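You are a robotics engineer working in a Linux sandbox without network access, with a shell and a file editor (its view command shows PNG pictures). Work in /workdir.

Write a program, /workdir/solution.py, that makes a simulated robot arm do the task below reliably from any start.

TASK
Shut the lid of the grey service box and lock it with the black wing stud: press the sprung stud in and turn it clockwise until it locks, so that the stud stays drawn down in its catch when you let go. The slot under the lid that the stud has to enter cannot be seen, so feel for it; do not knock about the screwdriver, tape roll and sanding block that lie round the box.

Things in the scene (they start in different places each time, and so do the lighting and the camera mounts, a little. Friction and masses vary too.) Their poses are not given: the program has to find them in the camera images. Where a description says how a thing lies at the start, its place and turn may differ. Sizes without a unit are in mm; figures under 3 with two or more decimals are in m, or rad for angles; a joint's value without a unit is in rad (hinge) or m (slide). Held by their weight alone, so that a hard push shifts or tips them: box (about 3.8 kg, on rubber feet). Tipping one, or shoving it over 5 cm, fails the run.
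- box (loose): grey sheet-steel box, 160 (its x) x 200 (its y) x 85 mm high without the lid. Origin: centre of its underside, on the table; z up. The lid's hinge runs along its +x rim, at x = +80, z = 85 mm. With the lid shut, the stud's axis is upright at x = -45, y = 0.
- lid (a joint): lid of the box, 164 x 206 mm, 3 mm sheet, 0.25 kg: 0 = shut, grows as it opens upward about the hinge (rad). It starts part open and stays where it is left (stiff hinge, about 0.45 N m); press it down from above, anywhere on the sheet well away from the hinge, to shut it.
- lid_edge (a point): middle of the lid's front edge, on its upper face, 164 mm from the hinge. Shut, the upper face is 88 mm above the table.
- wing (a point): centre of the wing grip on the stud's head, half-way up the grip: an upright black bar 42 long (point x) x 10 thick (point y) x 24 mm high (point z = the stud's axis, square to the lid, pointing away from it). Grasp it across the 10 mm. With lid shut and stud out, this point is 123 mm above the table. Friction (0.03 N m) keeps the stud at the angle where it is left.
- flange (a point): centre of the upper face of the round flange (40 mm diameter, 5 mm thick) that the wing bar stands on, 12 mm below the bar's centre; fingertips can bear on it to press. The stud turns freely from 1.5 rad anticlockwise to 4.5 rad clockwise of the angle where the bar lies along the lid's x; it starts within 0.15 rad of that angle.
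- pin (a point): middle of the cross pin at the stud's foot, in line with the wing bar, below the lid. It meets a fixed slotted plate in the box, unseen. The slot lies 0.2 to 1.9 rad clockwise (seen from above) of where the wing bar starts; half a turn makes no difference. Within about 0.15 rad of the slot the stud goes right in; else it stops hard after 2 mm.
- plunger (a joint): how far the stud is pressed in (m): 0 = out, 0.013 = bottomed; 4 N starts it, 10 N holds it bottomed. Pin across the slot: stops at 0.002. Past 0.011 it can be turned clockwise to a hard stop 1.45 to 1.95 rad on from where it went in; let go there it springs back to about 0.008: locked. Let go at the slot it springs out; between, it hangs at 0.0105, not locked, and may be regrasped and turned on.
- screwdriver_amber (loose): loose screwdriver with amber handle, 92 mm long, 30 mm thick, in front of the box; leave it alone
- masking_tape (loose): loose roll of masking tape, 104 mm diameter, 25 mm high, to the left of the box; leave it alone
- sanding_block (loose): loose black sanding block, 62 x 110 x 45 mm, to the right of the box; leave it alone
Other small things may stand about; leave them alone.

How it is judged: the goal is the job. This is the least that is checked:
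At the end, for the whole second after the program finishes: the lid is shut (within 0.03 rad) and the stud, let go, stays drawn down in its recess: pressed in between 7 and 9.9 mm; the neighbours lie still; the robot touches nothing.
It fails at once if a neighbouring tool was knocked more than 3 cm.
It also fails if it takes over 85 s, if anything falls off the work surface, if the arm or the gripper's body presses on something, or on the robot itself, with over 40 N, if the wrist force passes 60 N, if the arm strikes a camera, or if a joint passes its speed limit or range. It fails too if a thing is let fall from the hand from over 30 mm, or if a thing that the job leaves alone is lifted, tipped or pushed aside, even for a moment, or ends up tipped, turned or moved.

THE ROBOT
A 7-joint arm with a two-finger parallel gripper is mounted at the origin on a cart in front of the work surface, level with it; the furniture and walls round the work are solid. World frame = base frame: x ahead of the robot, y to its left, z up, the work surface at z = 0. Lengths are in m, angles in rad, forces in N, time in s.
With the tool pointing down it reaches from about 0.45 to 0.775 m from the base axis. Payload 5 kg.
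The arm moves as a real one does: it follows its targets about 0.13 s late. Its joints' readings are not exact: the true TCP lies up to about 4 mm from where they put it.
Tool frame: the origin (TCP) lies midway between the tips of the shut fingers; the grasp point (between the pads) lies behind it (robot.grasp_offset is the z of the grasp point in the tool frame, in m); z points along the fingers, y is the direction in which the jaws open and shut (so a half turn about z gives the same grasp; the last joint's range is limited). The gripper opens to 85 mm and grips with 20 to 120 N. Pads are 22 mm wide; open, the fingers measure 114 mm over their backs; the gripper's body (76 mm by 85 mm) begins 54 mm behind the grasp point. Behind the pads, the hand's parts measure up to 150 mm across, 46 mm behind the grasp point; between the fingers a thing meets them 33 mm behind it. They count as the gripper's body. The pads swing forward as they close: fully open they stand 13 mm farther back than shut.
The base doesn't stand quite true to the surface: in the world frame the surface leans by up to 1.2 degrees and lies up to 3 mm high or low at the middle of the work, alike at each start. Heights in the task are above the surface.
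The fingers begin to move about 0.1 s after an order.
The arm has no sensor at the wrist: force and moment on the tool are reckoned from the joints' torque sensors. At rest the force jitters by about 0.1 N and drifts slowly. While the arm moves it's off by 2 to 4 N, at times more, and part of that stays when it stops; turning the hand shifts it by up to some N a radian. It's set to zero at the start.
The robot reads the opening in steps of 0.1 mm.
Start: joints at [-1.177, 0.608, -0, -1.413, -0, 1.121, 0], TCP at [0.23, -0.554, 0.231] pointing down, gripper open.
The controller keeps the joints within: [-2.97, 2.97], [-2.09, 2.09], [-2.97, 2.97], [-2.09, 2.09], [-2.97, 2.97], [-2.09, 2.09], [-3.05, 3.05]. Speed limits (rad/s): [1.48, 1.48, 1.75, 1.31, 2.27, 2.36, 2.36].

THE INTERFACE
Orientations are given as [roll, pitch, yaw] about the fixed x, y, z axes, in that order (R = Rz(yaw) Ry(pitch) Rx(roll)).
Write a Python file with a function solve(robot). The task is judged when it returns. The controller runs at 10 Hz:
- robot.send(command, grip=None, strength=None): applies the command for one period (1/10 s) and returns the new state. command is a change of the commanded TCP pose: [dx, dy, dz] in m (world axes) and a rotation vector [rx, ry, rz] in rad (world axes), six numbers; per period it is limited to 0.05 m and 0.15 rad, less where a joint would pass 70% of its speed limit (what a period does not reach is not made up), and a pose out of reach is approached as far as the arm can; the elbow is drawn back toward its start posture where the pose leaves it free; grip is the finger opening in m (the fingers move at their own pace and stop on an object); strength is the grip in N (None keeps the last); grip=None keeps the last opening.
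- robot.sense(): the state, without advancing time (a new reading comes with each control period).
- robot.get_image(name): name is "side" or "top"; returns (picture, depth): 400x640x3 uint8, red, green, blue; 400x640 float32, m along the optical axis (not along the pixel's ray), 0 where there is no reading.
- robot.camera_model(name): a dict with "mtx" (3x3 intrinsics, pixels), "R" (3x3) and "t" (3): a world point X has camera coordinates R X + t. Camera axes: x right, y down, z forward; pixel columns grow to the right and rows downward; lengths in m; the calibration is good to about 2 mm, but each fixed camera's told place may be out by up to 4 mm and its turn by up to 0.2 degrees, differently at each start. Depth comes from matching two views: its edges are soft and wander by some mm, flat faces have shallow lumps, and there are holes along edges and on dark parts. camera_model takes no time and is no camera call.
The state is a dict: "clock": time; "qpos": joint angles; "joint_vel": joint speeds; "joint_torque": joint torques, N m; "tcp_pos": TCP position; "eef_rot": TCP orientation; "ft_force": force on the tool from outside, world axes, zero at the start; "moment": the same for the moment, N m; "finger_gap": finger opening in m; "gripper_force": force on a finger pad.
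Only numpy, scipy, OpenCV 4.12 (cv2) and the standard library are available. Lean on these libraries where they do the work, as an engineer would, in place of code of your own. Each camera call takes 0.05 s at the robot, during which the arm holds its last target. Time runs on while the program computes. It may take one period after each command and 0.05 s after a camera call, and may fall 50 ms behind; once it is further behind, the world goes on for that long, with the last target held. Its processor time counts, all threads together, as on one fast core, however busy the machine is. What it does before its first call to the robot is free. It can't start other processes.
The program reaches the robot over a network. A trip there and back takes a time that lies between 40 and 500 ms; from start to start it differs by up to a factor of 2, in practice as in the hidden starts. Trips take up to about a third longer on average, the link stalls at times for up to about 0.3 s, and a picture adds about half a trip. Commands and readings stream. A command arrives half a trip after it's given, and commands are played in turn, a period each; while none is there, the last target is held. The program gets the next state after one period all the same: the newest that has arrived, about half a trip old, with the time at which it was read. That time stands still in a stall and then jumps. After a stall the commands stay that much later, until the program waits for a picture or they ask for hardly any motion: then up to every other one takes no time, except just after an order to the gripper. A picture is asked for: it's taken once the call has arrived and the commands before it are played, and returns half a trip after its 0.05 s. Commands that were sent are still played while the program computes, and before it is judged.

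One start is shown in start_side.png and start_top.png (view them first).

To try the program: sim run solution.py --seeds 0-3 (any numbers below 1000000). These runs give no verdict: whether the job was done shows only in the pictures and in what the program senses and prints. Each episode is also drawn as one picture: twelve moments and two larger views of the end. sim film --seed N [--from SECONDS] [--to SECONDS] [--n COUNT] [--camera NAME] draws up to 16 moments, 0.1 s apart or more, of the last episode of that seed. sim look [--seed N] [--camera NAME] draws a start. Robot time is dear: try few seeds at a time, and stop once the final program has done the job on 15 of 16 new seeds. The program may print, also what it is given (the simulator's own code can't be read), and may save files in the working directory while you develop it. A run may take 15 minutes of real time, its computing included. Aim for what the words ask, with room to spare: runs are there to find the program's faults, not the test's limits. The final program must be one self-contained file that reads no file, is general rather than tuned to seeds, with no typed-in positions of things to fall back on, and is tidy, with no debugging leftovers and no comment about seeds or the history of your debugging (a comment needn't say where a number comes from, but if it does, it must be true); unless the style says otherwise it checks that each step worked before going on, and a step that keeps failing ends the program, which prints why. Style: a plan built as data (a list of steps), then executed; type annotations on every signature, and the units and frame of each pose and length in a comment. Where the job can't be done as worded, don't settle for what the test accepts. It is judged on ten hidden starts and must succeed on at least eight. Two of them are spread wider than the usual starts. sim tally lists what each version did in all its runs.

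View /workdir/start_side.png

View /workdir/start_top.png

```bash
cd /workdir; ls -la; sim --help; sim run --help; sim film --help; sim look --help; python3 -V; nproc
```

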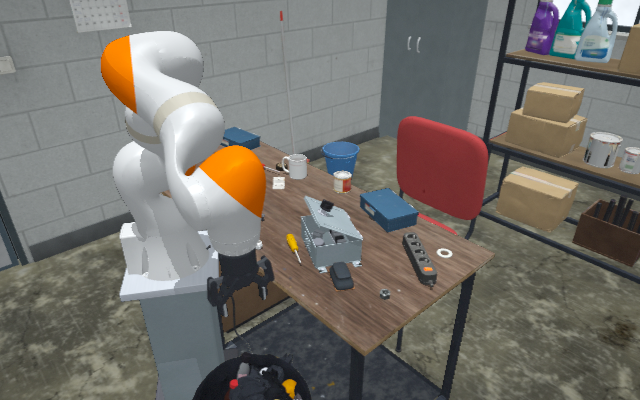

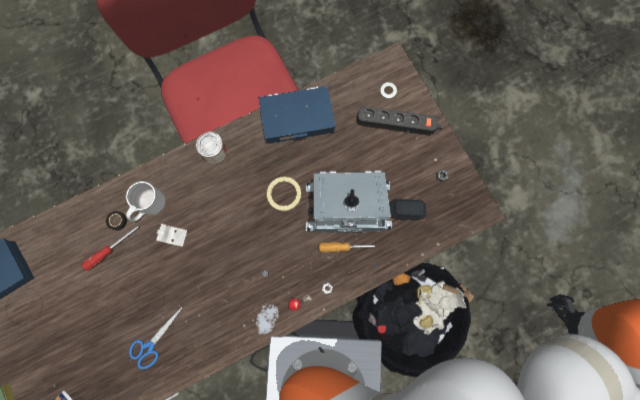

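```text
total 728
drwxr-xr-x  3 agent agent   4096 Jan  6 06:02 .
drwxr-xr-x 23 root  root    4096 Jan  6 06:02 ..
drwxr-xr-x  2 agent agent   4096 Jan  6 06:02 pics
-rw-r--r--  1 agent agent 377767 Jan  1  1970 start_side.png
-rw-r--r--  1 agent agent 348485 Jan  1  1970 start_top.png
usage: sim [-h] {run,look,film,tally} ...

positional arguments:
  {run,look,film,tally}

options:
  -h, --help            show this help message and exit
usage: sim run [-h] [--seeds SEEDS] [--film] program

positional arguments:
  program

options:
  -h, --help     show this help message and exit
  --seeds SEEDS
  --film
usage: sim film [-h] [--seed SEED] [--from START] [--to STOP] [--n N]
                [--camera CAMERA]

options:
  -h, --help       show this help message and exit
  --seed SEED
  --from START
  --to STOP
  --n N
  --camera CAMERA
usage: sim look [-h] [--seed SEED] [--camera CAMERA]

options:
  -h, --help       show this help message and exit
  --seed SEED
  --camera CAMERA
Python 3.13.15
4
```

```bash
cd /workdir; mkdir -p data; cat > grab.py <<'E'
import numpy as np, pickle, time, os, glob
def solve(robot):
    s=robot.sense(); print(s, robot.grasp_offset, [a for a in dir(robot) if not a.startswith('_')])
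    out={}
    for n in ("top","side"):
        out[n]=dict(model=robot.camera_model(n),imgs=[robot.get_image(n) for _ in range(3)])
        print(robot.sense()['clock'])
    print(out['top']['model'],out['side']['model'])
    k=len(glob.glob('data/g*.pkl'))
    pickle.dump(out,open(f'data/g{k}_{int(abs(out["top"]["model"]["t"][0])*1e6)}.pkl','wb'))
    for i in range(4):
        print(robot.send([0]*6)['clock'])
E
sim run grab.py --seeds 0-5; ls data pics; sim tally
```

```text
seed 0: ran (2.74 s)
  peaks (forces smoothed over 0.04 s; joint_speed as a share of its limit): {'wrist_N': 0.03, 'joint_speed': 0.0}
  printed:
    {'clock': 0.0, 'qpos': array([-1.17700120e+00,  6.07799433e-01,  2.33256369e-06, -1.41319921e+00,
           -1.17766164e-07,  1.12059829e+00,  2.30301603e-06]), 'joint_vel': array([-6.60703100e-04, -5.00979894e-05, -7.10463443e-04,  3.97281216e-04,
            2.94502957e-04,  1.34426231e-03, -1.13327304e-04]), 'joint_torque': array([-5.96169037e-01, -5.80144867e+01, -7.90041143e-01,  2.39008349e+01,
           -6.71225931e-01,  8.78868003e-03,  1.91803926e-02]), 'tcp_pos': array([ 0.23021429, -0.55406466,  0.23132172]), 'eef_rot': array([-3.14159143e+00,  4.27961743e-06, -1.17700154e+00]), 'ft_force': array([0., 0., 0.]), 'moment': array([-0.00359492, -0.00232533, -0.00540733]), 'gripper_force': 0.0, 'finger_gap': 0.0854} -0.0187 ['IKError', 'camera_model', 'get_image', 'grasp_offset', 'send', 'sense']
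    0.4583
    0.9667
    {'mtx': array([[473.88297961,   0.        , 324.46442223],
           [  0.        , 473.88297961, 196.25331884],
           [  0.        ,   0.        ,   1.        ]]), 'R': array([[-0.00319223, -0.99997083, -0.00693823],
           [-0.97800394,  0.00456902, -0.20853637],
           [ 0.20856199,  0.00611992, -0.97799   ]]), 't': array([0.033677  , 0.55988653, 1.32236657])} {'mtx': array([[454.5209696 ,   0.        , 319.29757574],
           [  0.        , 454.5209696 , 202.58499115],
           [  0.        ,   0.        ,   1.        ]]), 'R': array([[ 0.96999887, -0.24271789, -0.01379205],
           [-0.13191468, -0.47783395, -0.86848905],
           [ 0.20420752,  0.84425277, -0.49551645]]), 't': array([-0.50982064,  0.18286555,  1.5349572 ])}
    1.0667
    1.1667
    1.2667
    1.3583
seed 1: ran (2.73 s)
  peaks (forces smoothed over 0.04 s; joint_speed as a share of its limit): {'wrist_N': 0.03, 'joint_speed': 0.0}
  printed:
    {'clock': 0.0, 'qpos': array([-1.17699975e+00,  6.07800758e-01,  3.16013314e-07, -1.41320065e+00,
            2.90705981e-07,  1.12060212e+00, -5.55072993e-07]), 'joint_vel': array([-5.64765167e-04,  1.93550012e-04,  5.41233231e-04,  9.64845326e-04,
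            3.76856726e-04,  8.46269538e-04,  7.46325943e-05]), 'joint_torque': array([-5.93374529e-01, -5.79936930e+01, -7.80044808e-01,  2.39255875e+01,
           -6.52703084e-01,  1.67749536e-02,  1.88548177e-02]), 'tcp_pos': array([ 0.23021337, -0.55406288,  0.23132041]), 'eef_rot': array([-3.14159221e+00,  1.08688085e-05, -1.17699907e+00]), 'ft_force': array([0., 0., 0.]), 'moment': array([ 0.00533601, -0.01220854,  0.00361202]), 'gripper_force': 0.0, 'finger_gap': 0.0854} -0.0187 ['IKError', 'camera_model', 'get_image', 'grasp_offset', 'send', 'sense']
    0.4667
    0.95
    {'mtx': array([[473.88297961,   0.        , 324.46442223],
           [  0.        , 473.88297961, 196.25331884],
           [  0.        ,   0.        ,   1.        ]]), 'R': array([[-1.90989060e-02, -9.99811337e-01, -3.53860936e-03],
           [-9.82672980e-01,  1.94239055e-02, -1.84327227e-01],
           [ 1.84361185e-01, -4.31525641e-05, -9.82858561e-01]]), 't': array([0.02181687, 0.52857916, 1.33261458])} {'mtx': array([[454.5209696 ,   0.        , 319.29757574],
           [  0.        , 454.5209696 , 202.58499115],
           [  0.        ,   0.        ,   1.        ]]), 'R': array([[ 0.97364339, -0.22804853, -0.00352373],
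           [-0.12131525, -0.50474366, -0.85470255],
           [ 0.19313508,  0.83260297, -0.51910609]]), 't': array([-0.51606819,  0.15666855,  1.54771272])}
    1.05
    1.15
    1.2417
    1.3417
seed 2: ran (2.74 s)
  peaks (forces smoothed over 0.04 s; joint_speed as a share of its limit): {'wrist_N': 0.03, 'joint_speed': 0.0}
  printed:
    {'clock': 0.0, 'qpos': array([-1.17699781e+00,  6.07800808e-01,  1.24601043e-06, -1.41319934e+00,
           -1.28248774e-06,  1.12060328e+00,  4.08587478e-07]), 'joint_vel': array([ 4.04339210e-04,  4.55313252e-04,  2.26050397e-04, -8.10130523e-05,
            2.95867233e-04,  5.11513287e-04, -1.28168414e-04]), 'joint_torque': array([-5.96544165e-01, -5.80127793e+01, -8.11122777e-01,  2.39006081e+01,
           -6.65529249e-01,  1.01999252e-02, -3.31138284e-03]), 'tcp_pos': array([ 0.23021464, -0.55406263,  0.23132085]), 'eef_rot': array([ 3.14159221e+00,  1.07738912e-05, -1.17699664e+00]), 'ft_force': array([0., 0., 0.]), 'moment': array([ 0.00134385,  0.00701098, -0.00381844]), 'gripper_force': 0.0, 'finger_gap': 0.0854} -0.0187 ['IKError', 'camera_model', 'get_image', 'grasp_offset', 'send', 'sense']
    0.4667
    0.9667
    {'mtx': array([[473.88297961,   0.        , 324.46442223],
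           [  0.        , 473.88297961, 196.25331884],
           [  0.        ,   0.        ,   1.        ]]), 'R': array([[-0.02851843, -0.99946086, -0.0162693 ],
           [-0.97882863,  0.03122254, -0.20228609],
           [ 0.202685  ,  0.01015598, -0.97919132]]), 't': array([0.03551592, 0.5428819 , 1.3514734 ])} {'mtx': array([[454.5209696 ,   0.        , 319.29757574],
           [  0.        , 454.5209696 , 202.58499115],
           [  0.        ,   0.        ,   1.        ]]), 'R': array([[ 0.9724751 , -0.23277199, -0.0104583 ],
           [-0.12322864, -0.47569412, -0.87093617],
           [ 0.1977546 ,  0.8482525 , -0.49128486]]), 't': array([-0.52153722,  0.20382827,  1.54322471])}
    1.0667
    1.1667
    1.2583
    1.3667
seed 3: ran (2.72 s)
  peaks (forces smoothed over 0.04 s; joint_speed as a share of its limit): {'wrist_N': 0.03, 'joint_speed': 0.0}
  printed:
    {'clock': 0.0, 'qpos': array([-1.17699921e+00,  6.07800548e-01, -1.98227782e-07, -1.41319951e+00,
            2.23684433e-06,  1.12060136e+00,  8.64546743e-07]), 'joint_vel': array([ 6.18807103e-05,  5.84796100e-04, -2.96590086e-04,  7.17402572e-05,
           -2.19848012e-05, -5.09105133e-05, -2.13724741e-04]), 'joint_torque': array([-5.75433044e-01, -5.80038996e+01, -8.00266566e-01,  2.38816181e+01,
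           -6.66069850e-01,  2.22691649e-02,  2.31945714e-02]), 'tcp_pos': array([ 0.23021419, -0.5540634 ,  0.23132094]), 'eef_rot': array([-3.14159075e+00,  8.75607311e-06, -1.17700121e+00]), 'ft_force': array([0., 0., 0.]), 'moment': array([-0.00355134, -0.00493701, -0.00754955]), 'gripper_force': 0.0, 'finger_gap': 0.0854} -0.0187 ['IKError', 'camera_model', 'get_image', 'grasp_offset', 'send', 'sense']
    0.45
    0.9333
    {'mtx': array([[473.88297961,   0.        , 324.46442223],
           [  0.        , 473.88297961, 196.25331884],
           [  0.        ,   0.        ,   1.        ]]), 'R': array([[-0.01229701, -0.99982089, -0.01438653],
           [-0.98145087,  0.01482141, -0.19114003],
           [ 0.19131902,  0.01176923, -0.98145734]]), 't': array([0.0282373 , 0.54202494, 1.35022282])} {'mtx': array([[454.5209696 ,   0.        , 319.29757574],
           [  0.        , 454.5209696 , 202.58499115],
           [  0.        ,   0.        ,   1.        ]]), 'R': array([[ 0.97420526, -0.2236171 ,  0.03032341],
           [-0.08706587, -0.49643043, -0.86369923],
           [ 0.20819138,  0.8387802 , -0.50309455]]), 't': array([-0.52649528,  0.15431571,  1.54471553])}
    1.0333
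    1.1333
    1.2417
    1.3417
seed 4: ran (2.56 s)
  peaks (forces smoothed over 0.04 s; joint_speed as a share of its limit): {'wrist_N': 0.03, 'joint_speed': 0.0}
  printed:
    {'clock': 0.0, 'qpos': array([-1.17699941e+00,  6.07800819e-01,  8.37689776e-07, -1.41319835e+00,
            5.92337189e-07,  1.12060126e+00, -2.27331597e-06]), 'joint_vel': array([-1.94322536e-04, -6.97273781e-05, -4.68313815e-04,  5.52010288e-04,
            2.29637315e-04,  2.16855335e-04, -2.15425785e-04]), 'joint_torque': array([-5.89081951e-01, -5.80296078e+01, -8.07865293e-01,  2.39044214e+01,
           -6.75529205e-01,  3.75745314e-02, -8.34867674e-03]), 'tcp_pos': array([ 0.23021442, -0.55406389,  0.2313212 ]), 'eef_rot': array([-3.14159164e+00,  7.76961783e-06, -1.17699671e+00]), 'ft_force': array([0., 0., 0.]), 'moment': array([ 0.01402266, -0.01007166,  0.01505873]), 'gripper_force': 0.0, 'finger_gap': 0.0854} -0.0187 ['IKError', 'camera_model', 'get_image', 'grasp_offset', 'send', 'sense']
    0.3917
    0.8
    {'mtx': array([[473.88297961,   0.        , 324.46442223],
           [  0.        , 473.88297961, 196.25331884],
           [  0.        ,   0.        ,   1.        ]]), 'R': array([[-0.07251649, -0.99726622, -0.01419301],
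           [-0.97497347,  0.07387971, -0.20968674],
           [ 0.21016208, -0.00136794, -0.9776656 ]]), 't': array([0.05004183, 0.56285758, 1.315398  ])} {'mtx': array([[454.5209696 ,   0.        , 319.29757574],
           [  0.        , 454.5209696 , 202.58499115],
           [  0.        ,   0.        ,   1.        ]]), 'R': array([[ 0.97322721, -0.22847026,  0.02510256],
           [-0.09414123, -0.49586907, -0.86327938],
           [ 0.20968124,  0.8378038 , -0.50410175]]), 't': array([-0.53227768,  0.17074866,  1.53776519])}
    0.9
    0.9917
    1.1
    1.2
seed 5: ran (2.63 s)
  peaks (forces smoothed over 0.04 s; joint_speed as a share of its limit): {'wrist_N': 0.03, 'joint_speed': 0.0}
  printed:
    {'clock': 0.0, 'qpos': array([-1.17699910e+00,  6.07799286e-01,  4.61703216e-07, -1.41320171e+00,
            8.67024483e-07,  1.12059944e+00, -2.71127166e-06]), 'joint_vel': array([-3.26427021e-04, -3.59945368e-04,  3.23857511e-05,  3.87053892e-04,
            2.67201708e-04, -4.79177584e-04, -5.95805450e-04]), 'joint_torque': array([-5.80408912e-01, -5.80346583e+01, -7.88807452e-01,  2.38720468e+01,
           -6.79281494e-01,  5.03582028e-03,  2.76660254e-02]), 'tcp_pos': array([ 0.23021414, -0.55406309,  0.23132091]), 'eef_rot': array([-3.14159161e+00,  7.78402130e-06, -1.17699639e+00]), 'ft_force': array([0., 0., 0.]), 'moment': array([-0.00118507,  0.00317207,  0.00508487]), 'gripper_force': 0.0, 'finger_gap': 0.0854} -0.0187 ['IKError', 'camera_model', 'get_image', 'grasp_offset', 'send', 'sense']
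    0.4083
    0.8583
    {'mtx': array([[473.88297961,   0.        , 324.46442223],
           [  0.        , 473.88297961, 196.25331884],
           [  0.        ,   0.        ,   1.        ]]), 'R': array([[-0.03581772, -0.99928872, -0.01179628],
           [-0.97595224,  0.0375161 , -0.21473183],
           [ 0.21502165,  0.0038214 , -0.97660181]]), 't': array([0.03627698, 0.55105808, 1.34673716])} {'mtx': array([[454.5209696 ,   0.        , 319.29757574],
           [  0.        , 454.5209696 , 202.58499115],
           [  0.        ,   0.        ,   1.        ]]), 'R': array([[ 0.9763585 , -0.21580462, -0.01234696],
           [-0.11723056, -0.48066217, -0.86903445],
           [ 0.18160694,  0.84993661, -0.49459749]]), 't': array([-0.50636723,  0.18458189,  1.54901166])}
    0.9583
    1.0583
    1.1583
    1.2583
seed 0 drawn, picture: /workdir/pics/film_6_0.png
seed 1 drawn, picture: /workdir/pics/film_6_1.png
seed 2 drawn, picture: /workdir/pics/film_6_2.png
seed 3 drawn, picture: /workdir/pics/film_6_3.png
seed 4 drawn, picture: /workdir/pics/film_6_4.png
seed 5 drawn, picture: /workdir/pics/film_6_5.png
6 run
data:
g0_21816.pkl
g1_28237.pkl
g2_33677.pkl
g3_35515.pkl
g4_36276.pkl
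g5_50041.pkl

pics:
film_6_0.png
film_6_1.png
film_6_2.png
film_6_3.png
film_6_4.png
film_6_5.png
version 1, grab.py: 6 runs, on seeds 0-5; peak wrist force 0 N, highest fall 0 mm, largest shift of a thing to be left alone 0 mm
The program as it stands hasn't run.
```

```bash
cd /workdir; cat > v.py <<'E'
import numpy as np, pickle, glob, cv2
rows=[]
for f in sorted(glob.glob('data/g*.pkl')):
    d=pickle.load(open(f,'rb')); row=[]
    for n in ('top','side'):
        m=d[n]['model']; im,dep=d[n]['imgs'][0]
        p=m['mtx']@(m['R']@np.array([0.58,-0.04,0.08])+m['t']); u,v=(p[:2]/p[2]).astype(int)
        h=75
        c=im[v-h:v+h,u-h:u+h,::-1]
        vv,uu=np.mgrid[:400,:640]
        X=(np.stack([uu,vv,np.ones_like(uu)],-1)@np.linalg.inv(m['mtx']).T*dep[...,None]-m['t'])@m['R']
        z=cv2.applyColorMap(np.clip((X[...,2]+.02)/.22*255,0,255).astype(np.uint8),cv2.COLORMAP_TURBO); z[dep==0]=0
        row+=[cv2.resize(c,None,fx=3,fy=3,interpolation=cv2.INTER_CUBIC),cv2.resize(z[v-h:v+h,u-h:u+h],None,fx=3,fy=3,interpolation=cv2.INTER_NEAREST)]
    rows.append(np.hstack(row))
cv2.imwrite('a.png',np.vstack(rows[:3]));cv2.imwrite('b.png',np.vstack(rows[3:]))
E
python3 v.py; python3 -c "import matplotlib"
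```

View /workdir/a.png

View /workdir/b.png

View /workdir/pics/film_6_0.png

```text
Traceback (most recent call last):
  File "<string>", line 1, in <module>
    import matplotlib
ModuleNotFoundError: No module named 'matplotlib'
```

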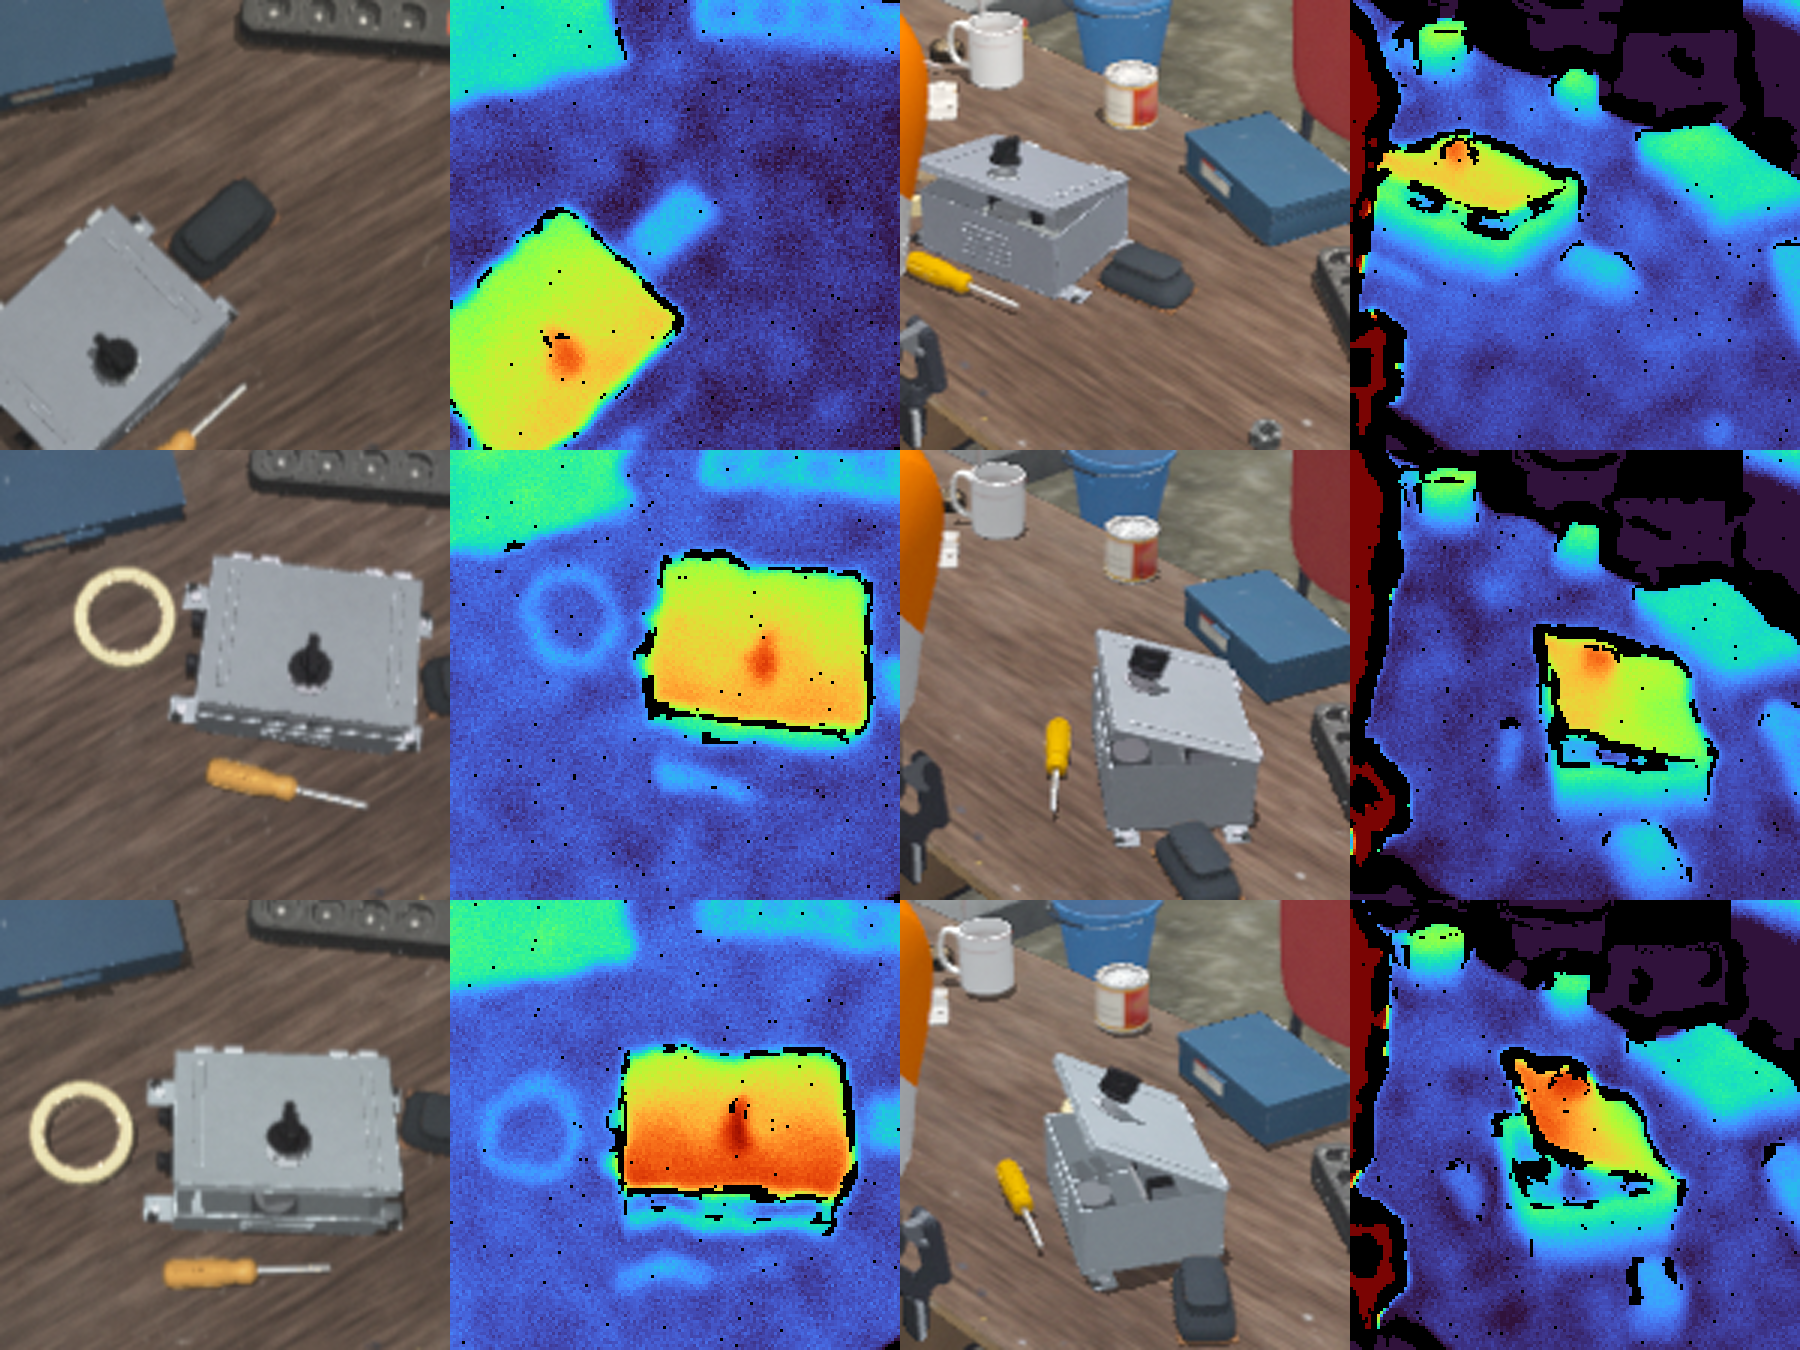

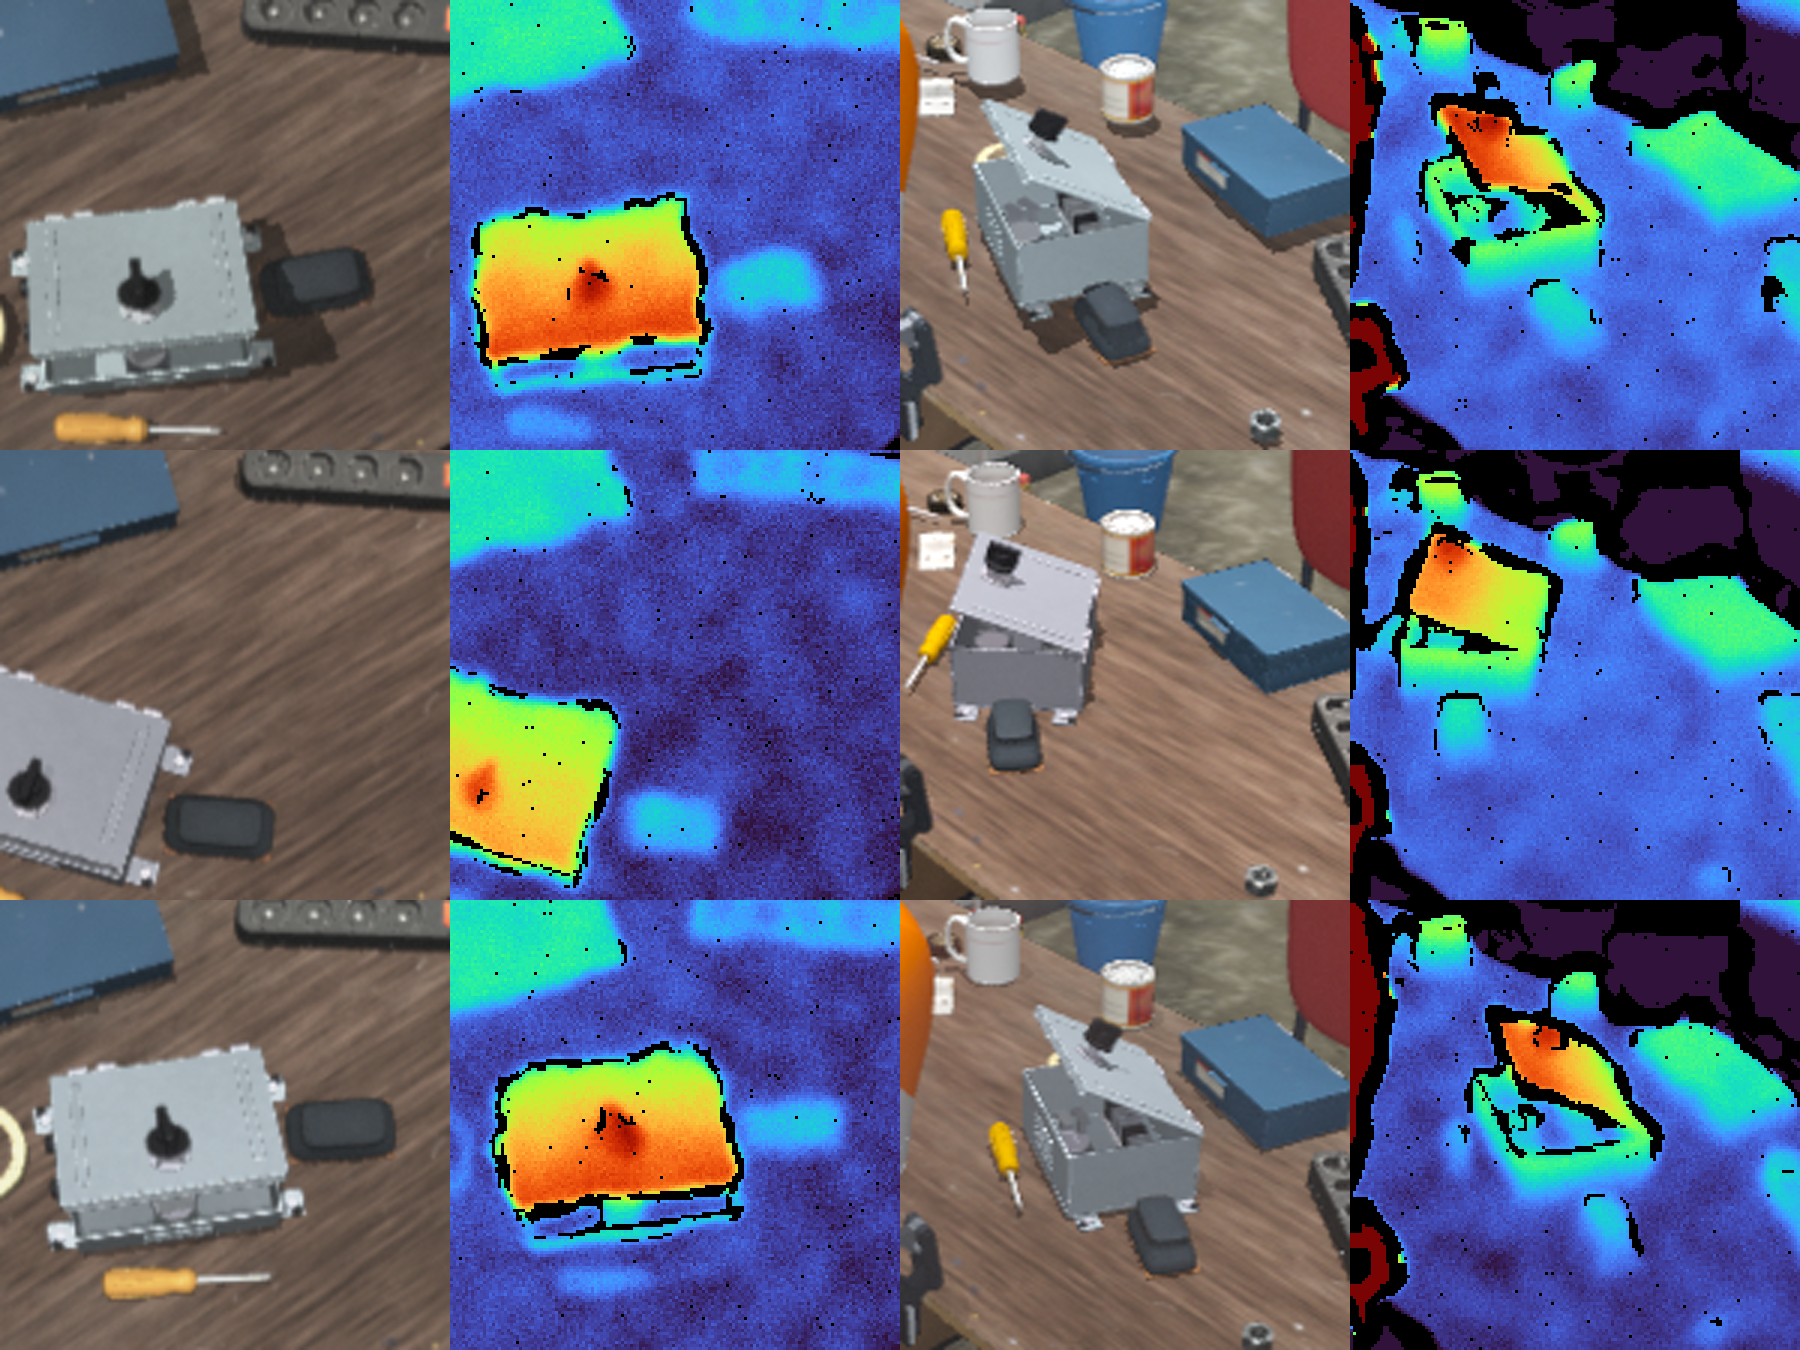

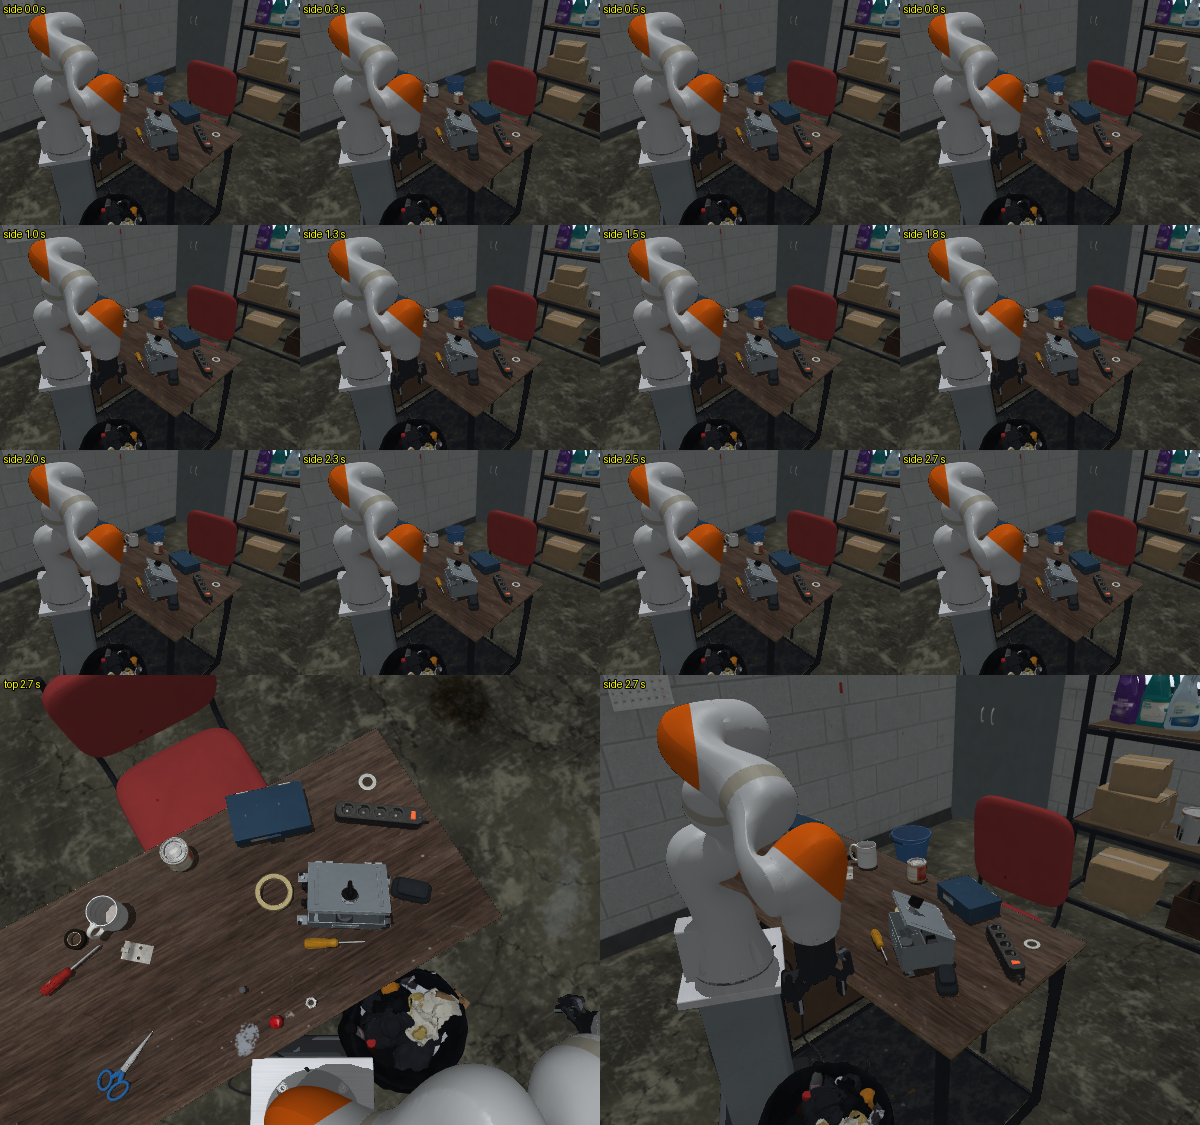

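```bash
cd /workdir; cat > perc.py <<'E'
from __future__ import annotations

from dataclasses import dataclass, field
from typing import Any, Callable

import cv2
import numpy as np
from scipy import ndimage
from scipy.optimize import least_squares
from scipy.spatial.transform import Rotation

Array = np.ndarray

# Box frame: origin under the box's centre, x toward the hinge, z up. Lengths in m.
HINGE = np.array([0.080, 0.0, 0.085])
LID_LENGTH, LID_WIDTH, LID_THICKNESS = 0.164, 0.206, 0.003
STUD_FROM_HINGE = 0.125
# Heights above the lid's upper face with the stud out, m.
FLANGE_HEIGHT, BAR_TOP_HEIGHT = 0.023, 0.047
BAR_LENGTH, BAR_THICKNESS = 0.042, 0.010  # m


class StepFailed(Exception):
    """A step did not have the effect it should have had."""


@dataclass
class Box:
    """Pose of the box in the world frame and the opening of its lid."""

    origin: Array  # m, world
    axes: Array  # 3x3, the box's axes as columns, world
    lid_angle: float  # rad, 0 = shut

    def lid_axes(self, angle: float) -> Array:
        """World axes (columns) of the lid when it stands open by angle (rad)."""
        return self.axes @ Rotation.from_rotvec([0.0, angle, 0.0]).as_matrix()

    def lid_point(self, from_hinge: float, left: float, above: float, angle: float) -> Array:
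        """World point (m) given in m from the hinge, from the middle line and from the lid's upper face."""
        on_lid = np.array([-from_hinge, left, LID_THICKNESS + above])
        return self.origin + self.axes @ HINGE + self.lid_axes(angle) @ on_lid


@dataclass
class View:
    """One picture with its geometry in the world frame."""

    colour: Array  # HxWx3, red, green, blue
    eye: Array  # m, the camera's place
    rays: Array  # HxWx3, per m of depth
    points: Array  # HxWx3, m, NaN without a reading


def take_view(robot: Any, name: str) -> View:
    model = robot.camera_model(name)
    colour, depth = robot.get_image(name)
    rows, cols = np.indices(depth.shape)
    rays = np.dstack([cols, rows, np.ones_like(cols)]) @ (np.linalg.inv(model["mtx"]).T @ model["R"])
    eye = -model["R"].T @ model["t"]
    points = eye + rays * np.where(depth > 0, depth, np.nan)[..., None]
    return View(colour, eye, rays, points)


def fit_plane(points: Array, tolerance: float) -> tuple[Array, Array]:
    """Centre (m) and upward normal of the plane through most of the points; tolerance in m."""
    inliers = points
    for _ in range(4):
        centre = inliers.mean(axis=0)
        normal = np.linalg.eigh(np.cov(inliers.T))[1][:, 0]
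        distance = np.abs((points - centre) @ normal)
        inliers = points[distance < max(tolerance, np.median(distance))]
    return centre, normal * np.sign(normal[2])


def fit_lid(view: View, region: Array, table: tuple[Array, Array]) -> tuple[float, Box] | None:
    """Fit the lid to a raised region of the picture; gives the misfit (m) and the box, or None without a stud."""
    table_centre, up = table
    centre, normal = fit_plane(view.points[region], 0.005)
    shade = np.median(view.colour[region], axis=0)
    off_plane = np.abs((view.points - centre) @ normal)
    same_colour = np.abs(view.colour - shade).max(axis=2) < 0.22 * shade.mean()
    sheet = same_colour & ~(off_plane > 0.03) & ndimage.binary_dilation(region, iterations=4)
    sheet = ndimage.binary_opening(ndimage.binary_fill_holes(sheet), np.ones((5, 5)))
    outlines = cv2.findContours(sheet.astype(np.uint8), cv2.RETR_EXTERNAL, cv2.CHAIN_APPROX_NONE)[0]
    if not outlines:
        return None
    outline = max(outlines, key=cv2.contourArea)
    inside = cv2.fillConvexPoly(np.zeros(sheet.shape, np.uint8), cv2.convexHull(outline), 1) > 0
    inside = ndimage.binary_erosion(inside, iterations=3)
    blobs, count = ndimage.label(inside & (view.colour.mean(axis=2) < 0.35 * shade.mean()))
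    if count == 0:
        return None
    stud = blobs == np.bincount(blobs[blobs > 0]).argmax()
    stud_ray = view.rays[stud].mean(axis=0)
    edge_rays = view.rays[outline[:, 0, 1], outline[:, 0, 0]]
    face = view.points[inside & ~ndimage.binary_dilation(stud, iterations=5) & (off_plane < 0.01)][::12]
    if len(face) < 30:
        return None

    def make_box(params: Array) -> Box:
        """params: x, y (m, world), yaw, lid angle (rad)."""
        x, y, yaw, angle = params
        z = table_centre[2] - up[:2] @ (np.array([x, y]) - table_centre[:2]) / up[2]
        left = np.cross(up, [np.cos(yaw), np.sin(yaw), 0.0])
        left /= np.linalg.norm(left)
        return Box(np.array([x, y, z]), np.column_stack([np.cross(left, up), left, up]), angle)

    def misfit(params: Array) -> Array:
        """Distances (m) of the outline, the depth readings and the stud from where the model has them."""
        box = make_box(params)
        axes = box.lid_axes(box.lid_angle)
        middle = box.lid_point(LID_LENGTH / 2, 0.0, 0.0, box.lid_angle)
        eye, rays, ray = (view.eye - middle) @ axes, edge_rays @ axes, stud_ray @ axes
        edge = eye[:2] - rays[:, :2] * (eye[2] / rays[:, 2:])
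        edge_error = (np.abs(edge) - [LID_LENGTH / 2, LID_WIDTH / 2]).max(axis=1)
        stud_seen = eye[:2] + ray[:2] * (FLANGE_HEIGHT - eye[2]) / ray[2]
        stud_error = stud_seen - [LID_LENGTH / 2 - STUD_FROM_HINGE, 0.0]
        return np.concatenate([edge_error, 0.5 * (face - middle) @ axes[:, 2], np.tile(stud_error, 10)])

    reach = (centre - view.eye) @ normal + FLANGE_HEIGHT
    to_hinge = view.points[region].mean(axis=0) - (view.eye + stud_ray * reach / (stud_ray @ normal))
    yaw = np.arctan2(to_hinge[1], to_hinge[0])
    tilt = np.arccos(min(1.0, normal @ up))
    fits = [least_squares(misfit, [centre[0], centre[1], yaw + turn, tilt], loss="soft_l1", f_scale=0.002,
                          x_scale=[0.1, 0.1, 1.0, 1.0], max_nfev=25) for turn in (-0.4, 0.4)]
    best = min(fits, key=lambda fit: fit.cost)
    global DBG; DBG=(outline,stud,best.fun[-2:])
    return float(np.abs(best.fun).mean()), make_box(best.x)


def find_box(view: View) -> Box:
    """The box, as the grey raised sheet of the lid's size with a black stud on it."""
    radius = np.hypot(view.points[..., 0], view.points[..., 1])
    in_reach = (radius > 0.25) & (radius < 1.0)
    table = fit_plane(view.points[in_reach & (np.abs(view.points[..., 2]) < 0.025)][::5], 0.006)
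    height = (view.points - table[0]) @ table[1]
    grey = cv2.cvtColor(view.colour, cv2.COLOR_RGB2HSV)[..., 1] < 80
    raised = in_reach & grey & (height > 0.07) & (height < 0.27)
    labels, _ = ndimage.label(ndimage.binary_opening(ndimage.binary_closing(raised), iterations=2))
    sizes = np.bincount(labels.ravel())
    fits = [fit_lid(view, raised & (labels == label), table) for label in np.flatnonzero(sizes > 1200) if label]
    fits = [fit for fit in fits if fit is not None and fit[0] < 0.004]
    if not fits:
        raise StepFailed("nothing in the picture fits the lid and its stud")
    print(len(fits),[f[0] for f in fits],table)
    return min(fits, key=lambda fit: fit[0])[1]
E
cat > tp.py <<'E'
import perc,pickle,glob,time,sys,numpy as np,cv2
np.set_printoptions(precision=4,suppress=True)
class R:
    def __init__(s,d): s.d=d
    def camera_model(s,n): return s.d[n]['model']
    def get_image(s,n): return s.d[n]['imgs'][s.k]
tiles=[]
for f in sorted(glob.glob('data/g*.pkl')):
    d=pickle.load(open(f,'rb')); r=R(d)
    for r.k in range(len(d['top']['imgs'])):
        t=time.process_time(); b=perc.find_box(perc.take_view(r,'top'))
        print(f,b.lid_point(.125,0,0,0),round(np.arctan2(b.axes[1,0],b.axes[0,0]),3),round(b.lid_angle,3),perc.DBG[2],round(time.process_time()-t,2))
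    for n in('top','side'):
        m=d[n]['model']; im=d[n]['imgs'][0][0][...,::-1].copy()
        if n=='top': im[perc.DBG[0][:,0,1],perc.DBG[0][:,0,0]]=(255,0,0)
        im=cv2.resize(im,None,fx=4,fy=4,interpolation=cv2.INTER_CUBIC)
        def P(X): p=m['mtx']@(m['R']@X+m['t']); return ((p[:2]/p[2]+.5)*4).astype(np.int32)
        a=b.lid_angle
        cv2.polylines(im,[np.array([P(b.lid_point(x,y,0,a)) for x,y in((0,-.103),(0,.103),(.164,.103),(.164,-.103))])],True,(0,0,255))
        cv2.polylines(im,[np.array([P(b.lid_point(.125+.02*np.cos(t),.02*np.sin(t),.023,a)) for t in np.linspace(0,6.28,20)])],True,(0,255,0))
        u,v=P(b.lid_point(.08,0,0,a)); tiles.append(im[v-220:v+220,u-220:u+220])
cv2.imwrite('a.png',np.vstack([np.hstack(tiles[i:i+4]) for i in range(0,len(tiles),4)]))
E
python3 tp.py
```

View /workdir/a.png

```text
1 [0.001413869991006994] (array([ 0.3932,  0.316 , -0.0063]), array([-0.0066, -0.0099,  0.9999]))
data/g0_21816.pkl [0.4412 0.058  0.0794] 0.753 0.262 [0.0006 0.0012] 0.41
1 [0.001521368248502198] (array([ 0.3976,  0.3088, -0.0065]), array([-0.0078, -0.0109,  0.9999]))
data/g0_21816.pkl [0.4413 0.058  0.0791] 0.752 0.265 [0.0006 0.0012] 0.18
1 [0.0016208667070079716] (array([ 0.3967,  0.3142, -0.0064]), array([-0.0072, -0.01  ,  0.9999]))
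data/g0_21816.pkl [0.4419 0.0584 0.0794] 0.751 0.261 [-0.0002  0.0013] 0.14
1 [0.0019117631214169493] (array([0.3845, 0.3107, 0.0018]), array([-0.0076, -0.0063,  1.    ]))
data/g1_28237.pkl [ 0.5613 -0.1136  0.0885] -0.146 0.317 [-0.0004  0.0008] 0.3
1 [0.0019130812783300043] (array([0.3846, 0.316 , 0.0019]), array([-0.0078, -0.0066,  0.9999]))
data/g1_28237.pkl [ 0.5606 -0.1131  0.0885] -0.146 0.323 [-0.      0.0004] 0.13
1 [0.0018704622394134665] (array([0.3844, 0.3202, 0.002 ]), array([-0.008 , -0.0064,  0.9999]))
data/g1_28237.pkl [ 0.5611 -0.1129  0.0887] -0.148 0.317 [0.0003 0.0001] 0.1
1 [0.001972892038699888] (array([0.3987, 0.3106, 0.0035]), array([-0.0073, -0.0073,  0.9999]))
data/g2_33677.pkl [ 0.523  -0.0894  0.0895] -0.028 0.513 [ 0.0034 -0.0003] 0.17
1 [0.0018925029705923174] (array([0.397 , 0.3133, 0.0036]), array([-0.0082, -0.0085,  0.9999]))
data/g2_33677.pkl [ 0.5238 -0.0899  0.0892] -0.024 0.507 [0.0038 0.0002] 0.11
1 [0.0020061350564269907] (array([0.3992, 0.3141, 0.0033]), array([-0.0087, -0.0081,  0.9999]))
data/g2_33677.pkl [ 0.524  -0.0895  0.0891] -0.027 0.51 [ 0.003  -0.0002] 0.13
1 [0.0021362799133784905] (array([ 0.3979,  0.305 , -0.0008]), array([-0.0076, -0.0095,  0.9999]))
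data/g3_35515.pkl [0.4723 0.0425 0.0853] 0.085 0.534 [ 0.0026 -0.0005] 0.26
1 [0.0021926863878209703] (array([ 0.3984,  0.3076, -0.0007]), array([-0.0073, -0.0094,  0.9999]))
data/g3_35515.pkl [0.4717 0.0428 0.0854] 0.076 0.54 [ 0.0028 -0.0004] 0.11
1 [0.0019164623666225204] (array([ 0.3973,  0.3081, -0.0004]), array([-0.0078, -0.0088,  0.9999]))
data/g3_35515.pkl [0.4719 0.043  0.0858] 0.077 0.535 [ 0.0028 -0.0007] 0.11
1 [0.001918033647199314] (array([ 0.3988,  0.2987, -0.0058]), array([-0.0071, -0.0089,  0.9999]))
data/g4_36276.pkl [0.4515 0.1534 0.0812] -0.322 0.355 [0.0009 0.    ] 0.23
1 [0.0017549469648176566] (array([ 0.3993,  0.2959, -0.0058]), array([-0.0057, -0.0085,  0.9999]))
data/g4_36276.pkl [0.452  0.1536 0.0813] -0.325 0.349 [ 0.0009 -0.    ] 0.15
1 [0.001890266453655886] (array([ 0.4009,  0.2956, -0.0057]), array([-0.0073, -0.0089,  0.9999]))
data/g4_36276.pkl [0.4516 0.1531 0.0814] -0.32 0.35 [0.0011 0.0002] 0.17
1 [0.0019221837461399648] (array([ 0.4083,  0.2918, -0.0035]), array([-0.0076, -0.0081,  0.9999]))
data/g5_50041.pkl [0.5211 0.0177 0.0832] 0.061 0.538 [ 0.0046 -0.0004] 0.22
1 [0.0018979544661971528] (array([ 0.4075,  0.288 , -0.0035]), array([-0.0064, -0.0078,  0.9999]))
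data/g5_50041.pkl [0.5212 0.0168 0.0831] 0.067 0.542 [0.0039 0.0003] 0.11
1 [0.0020147649692852164] (array([ 0.4064,  0.2894, -0.0036]), array([-0.0057, -0.0077,  1.    ]))
data/g5_50041.pkl [0.5214 0.0166 0.083 ] 0.069 0.54 [0.0039 0.0004] 0.12
```

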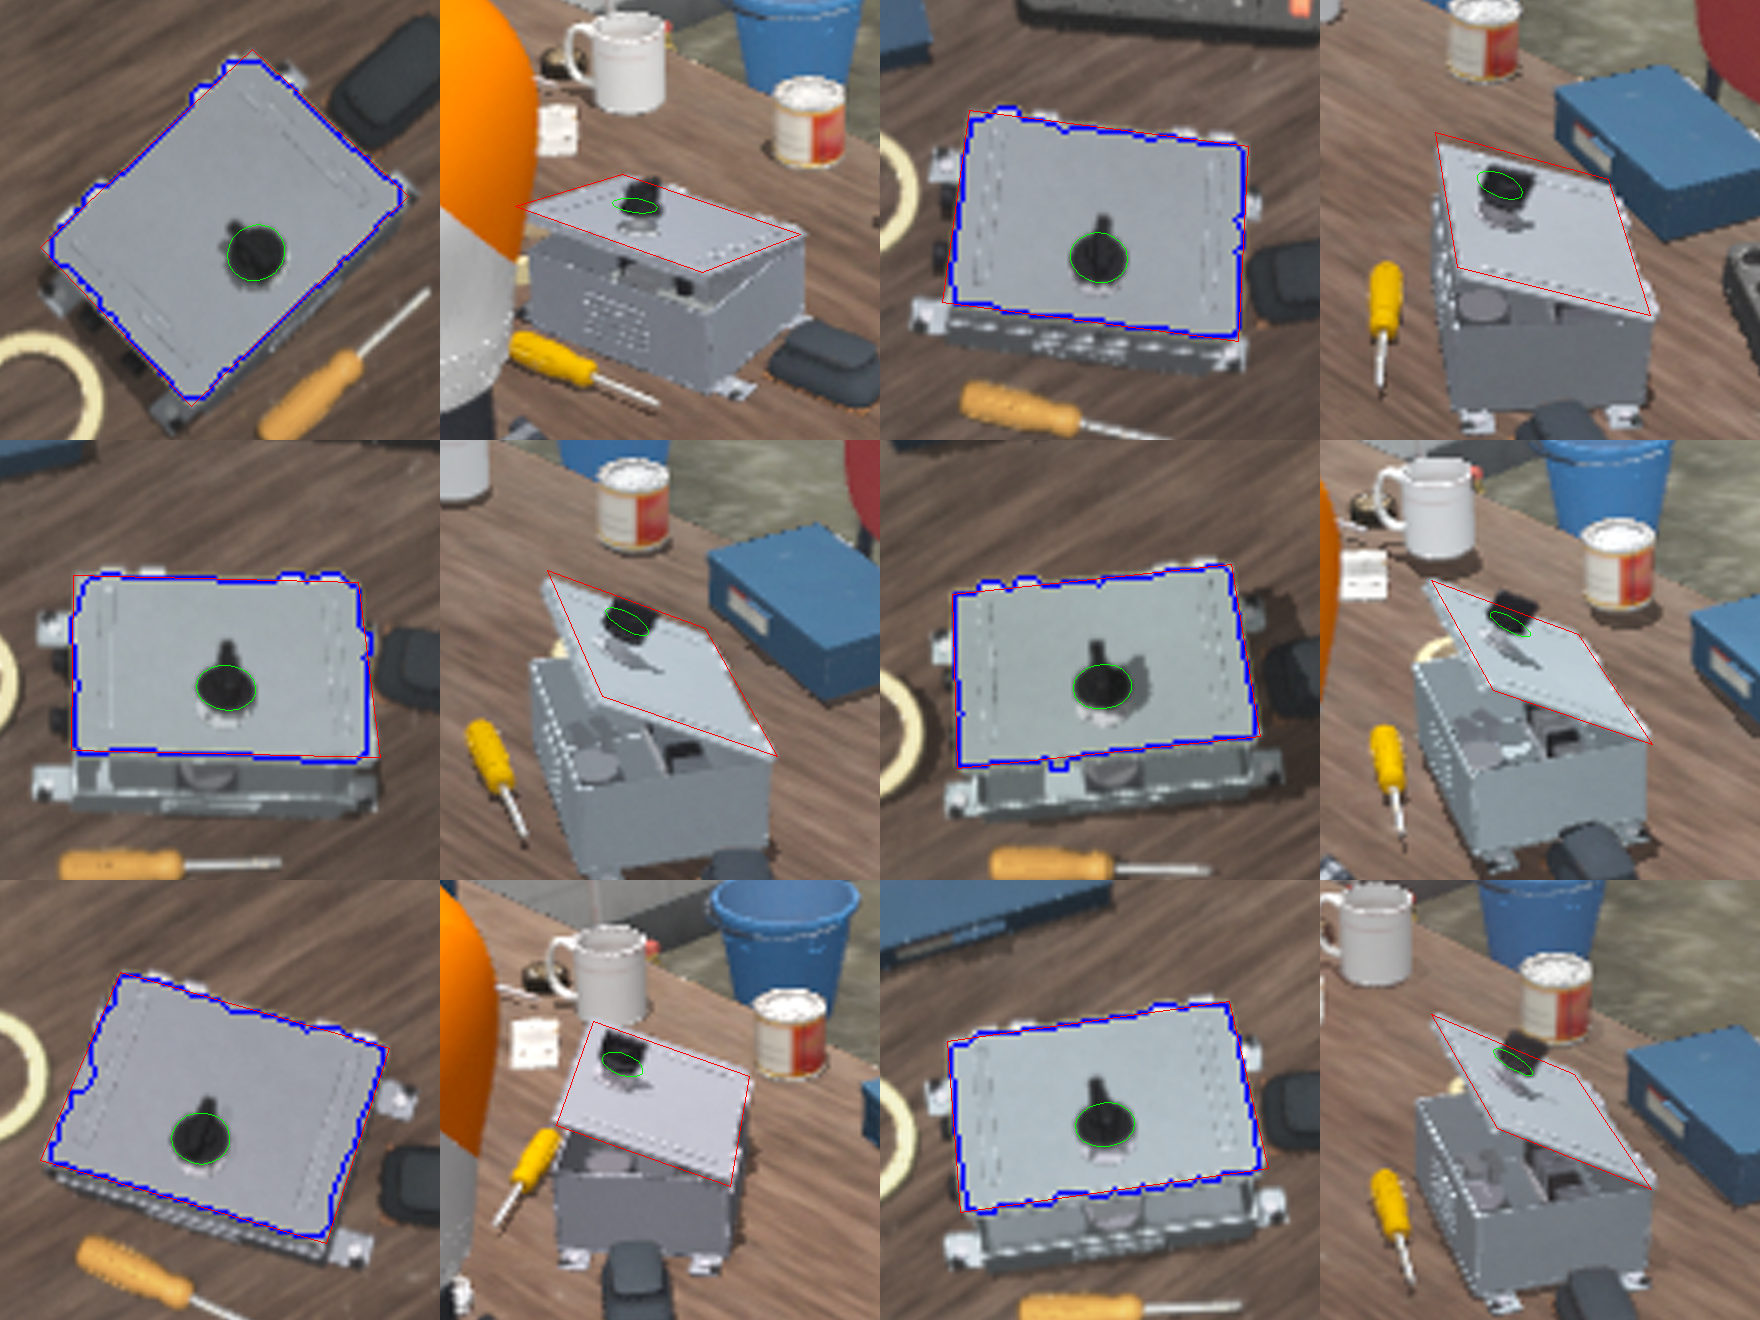

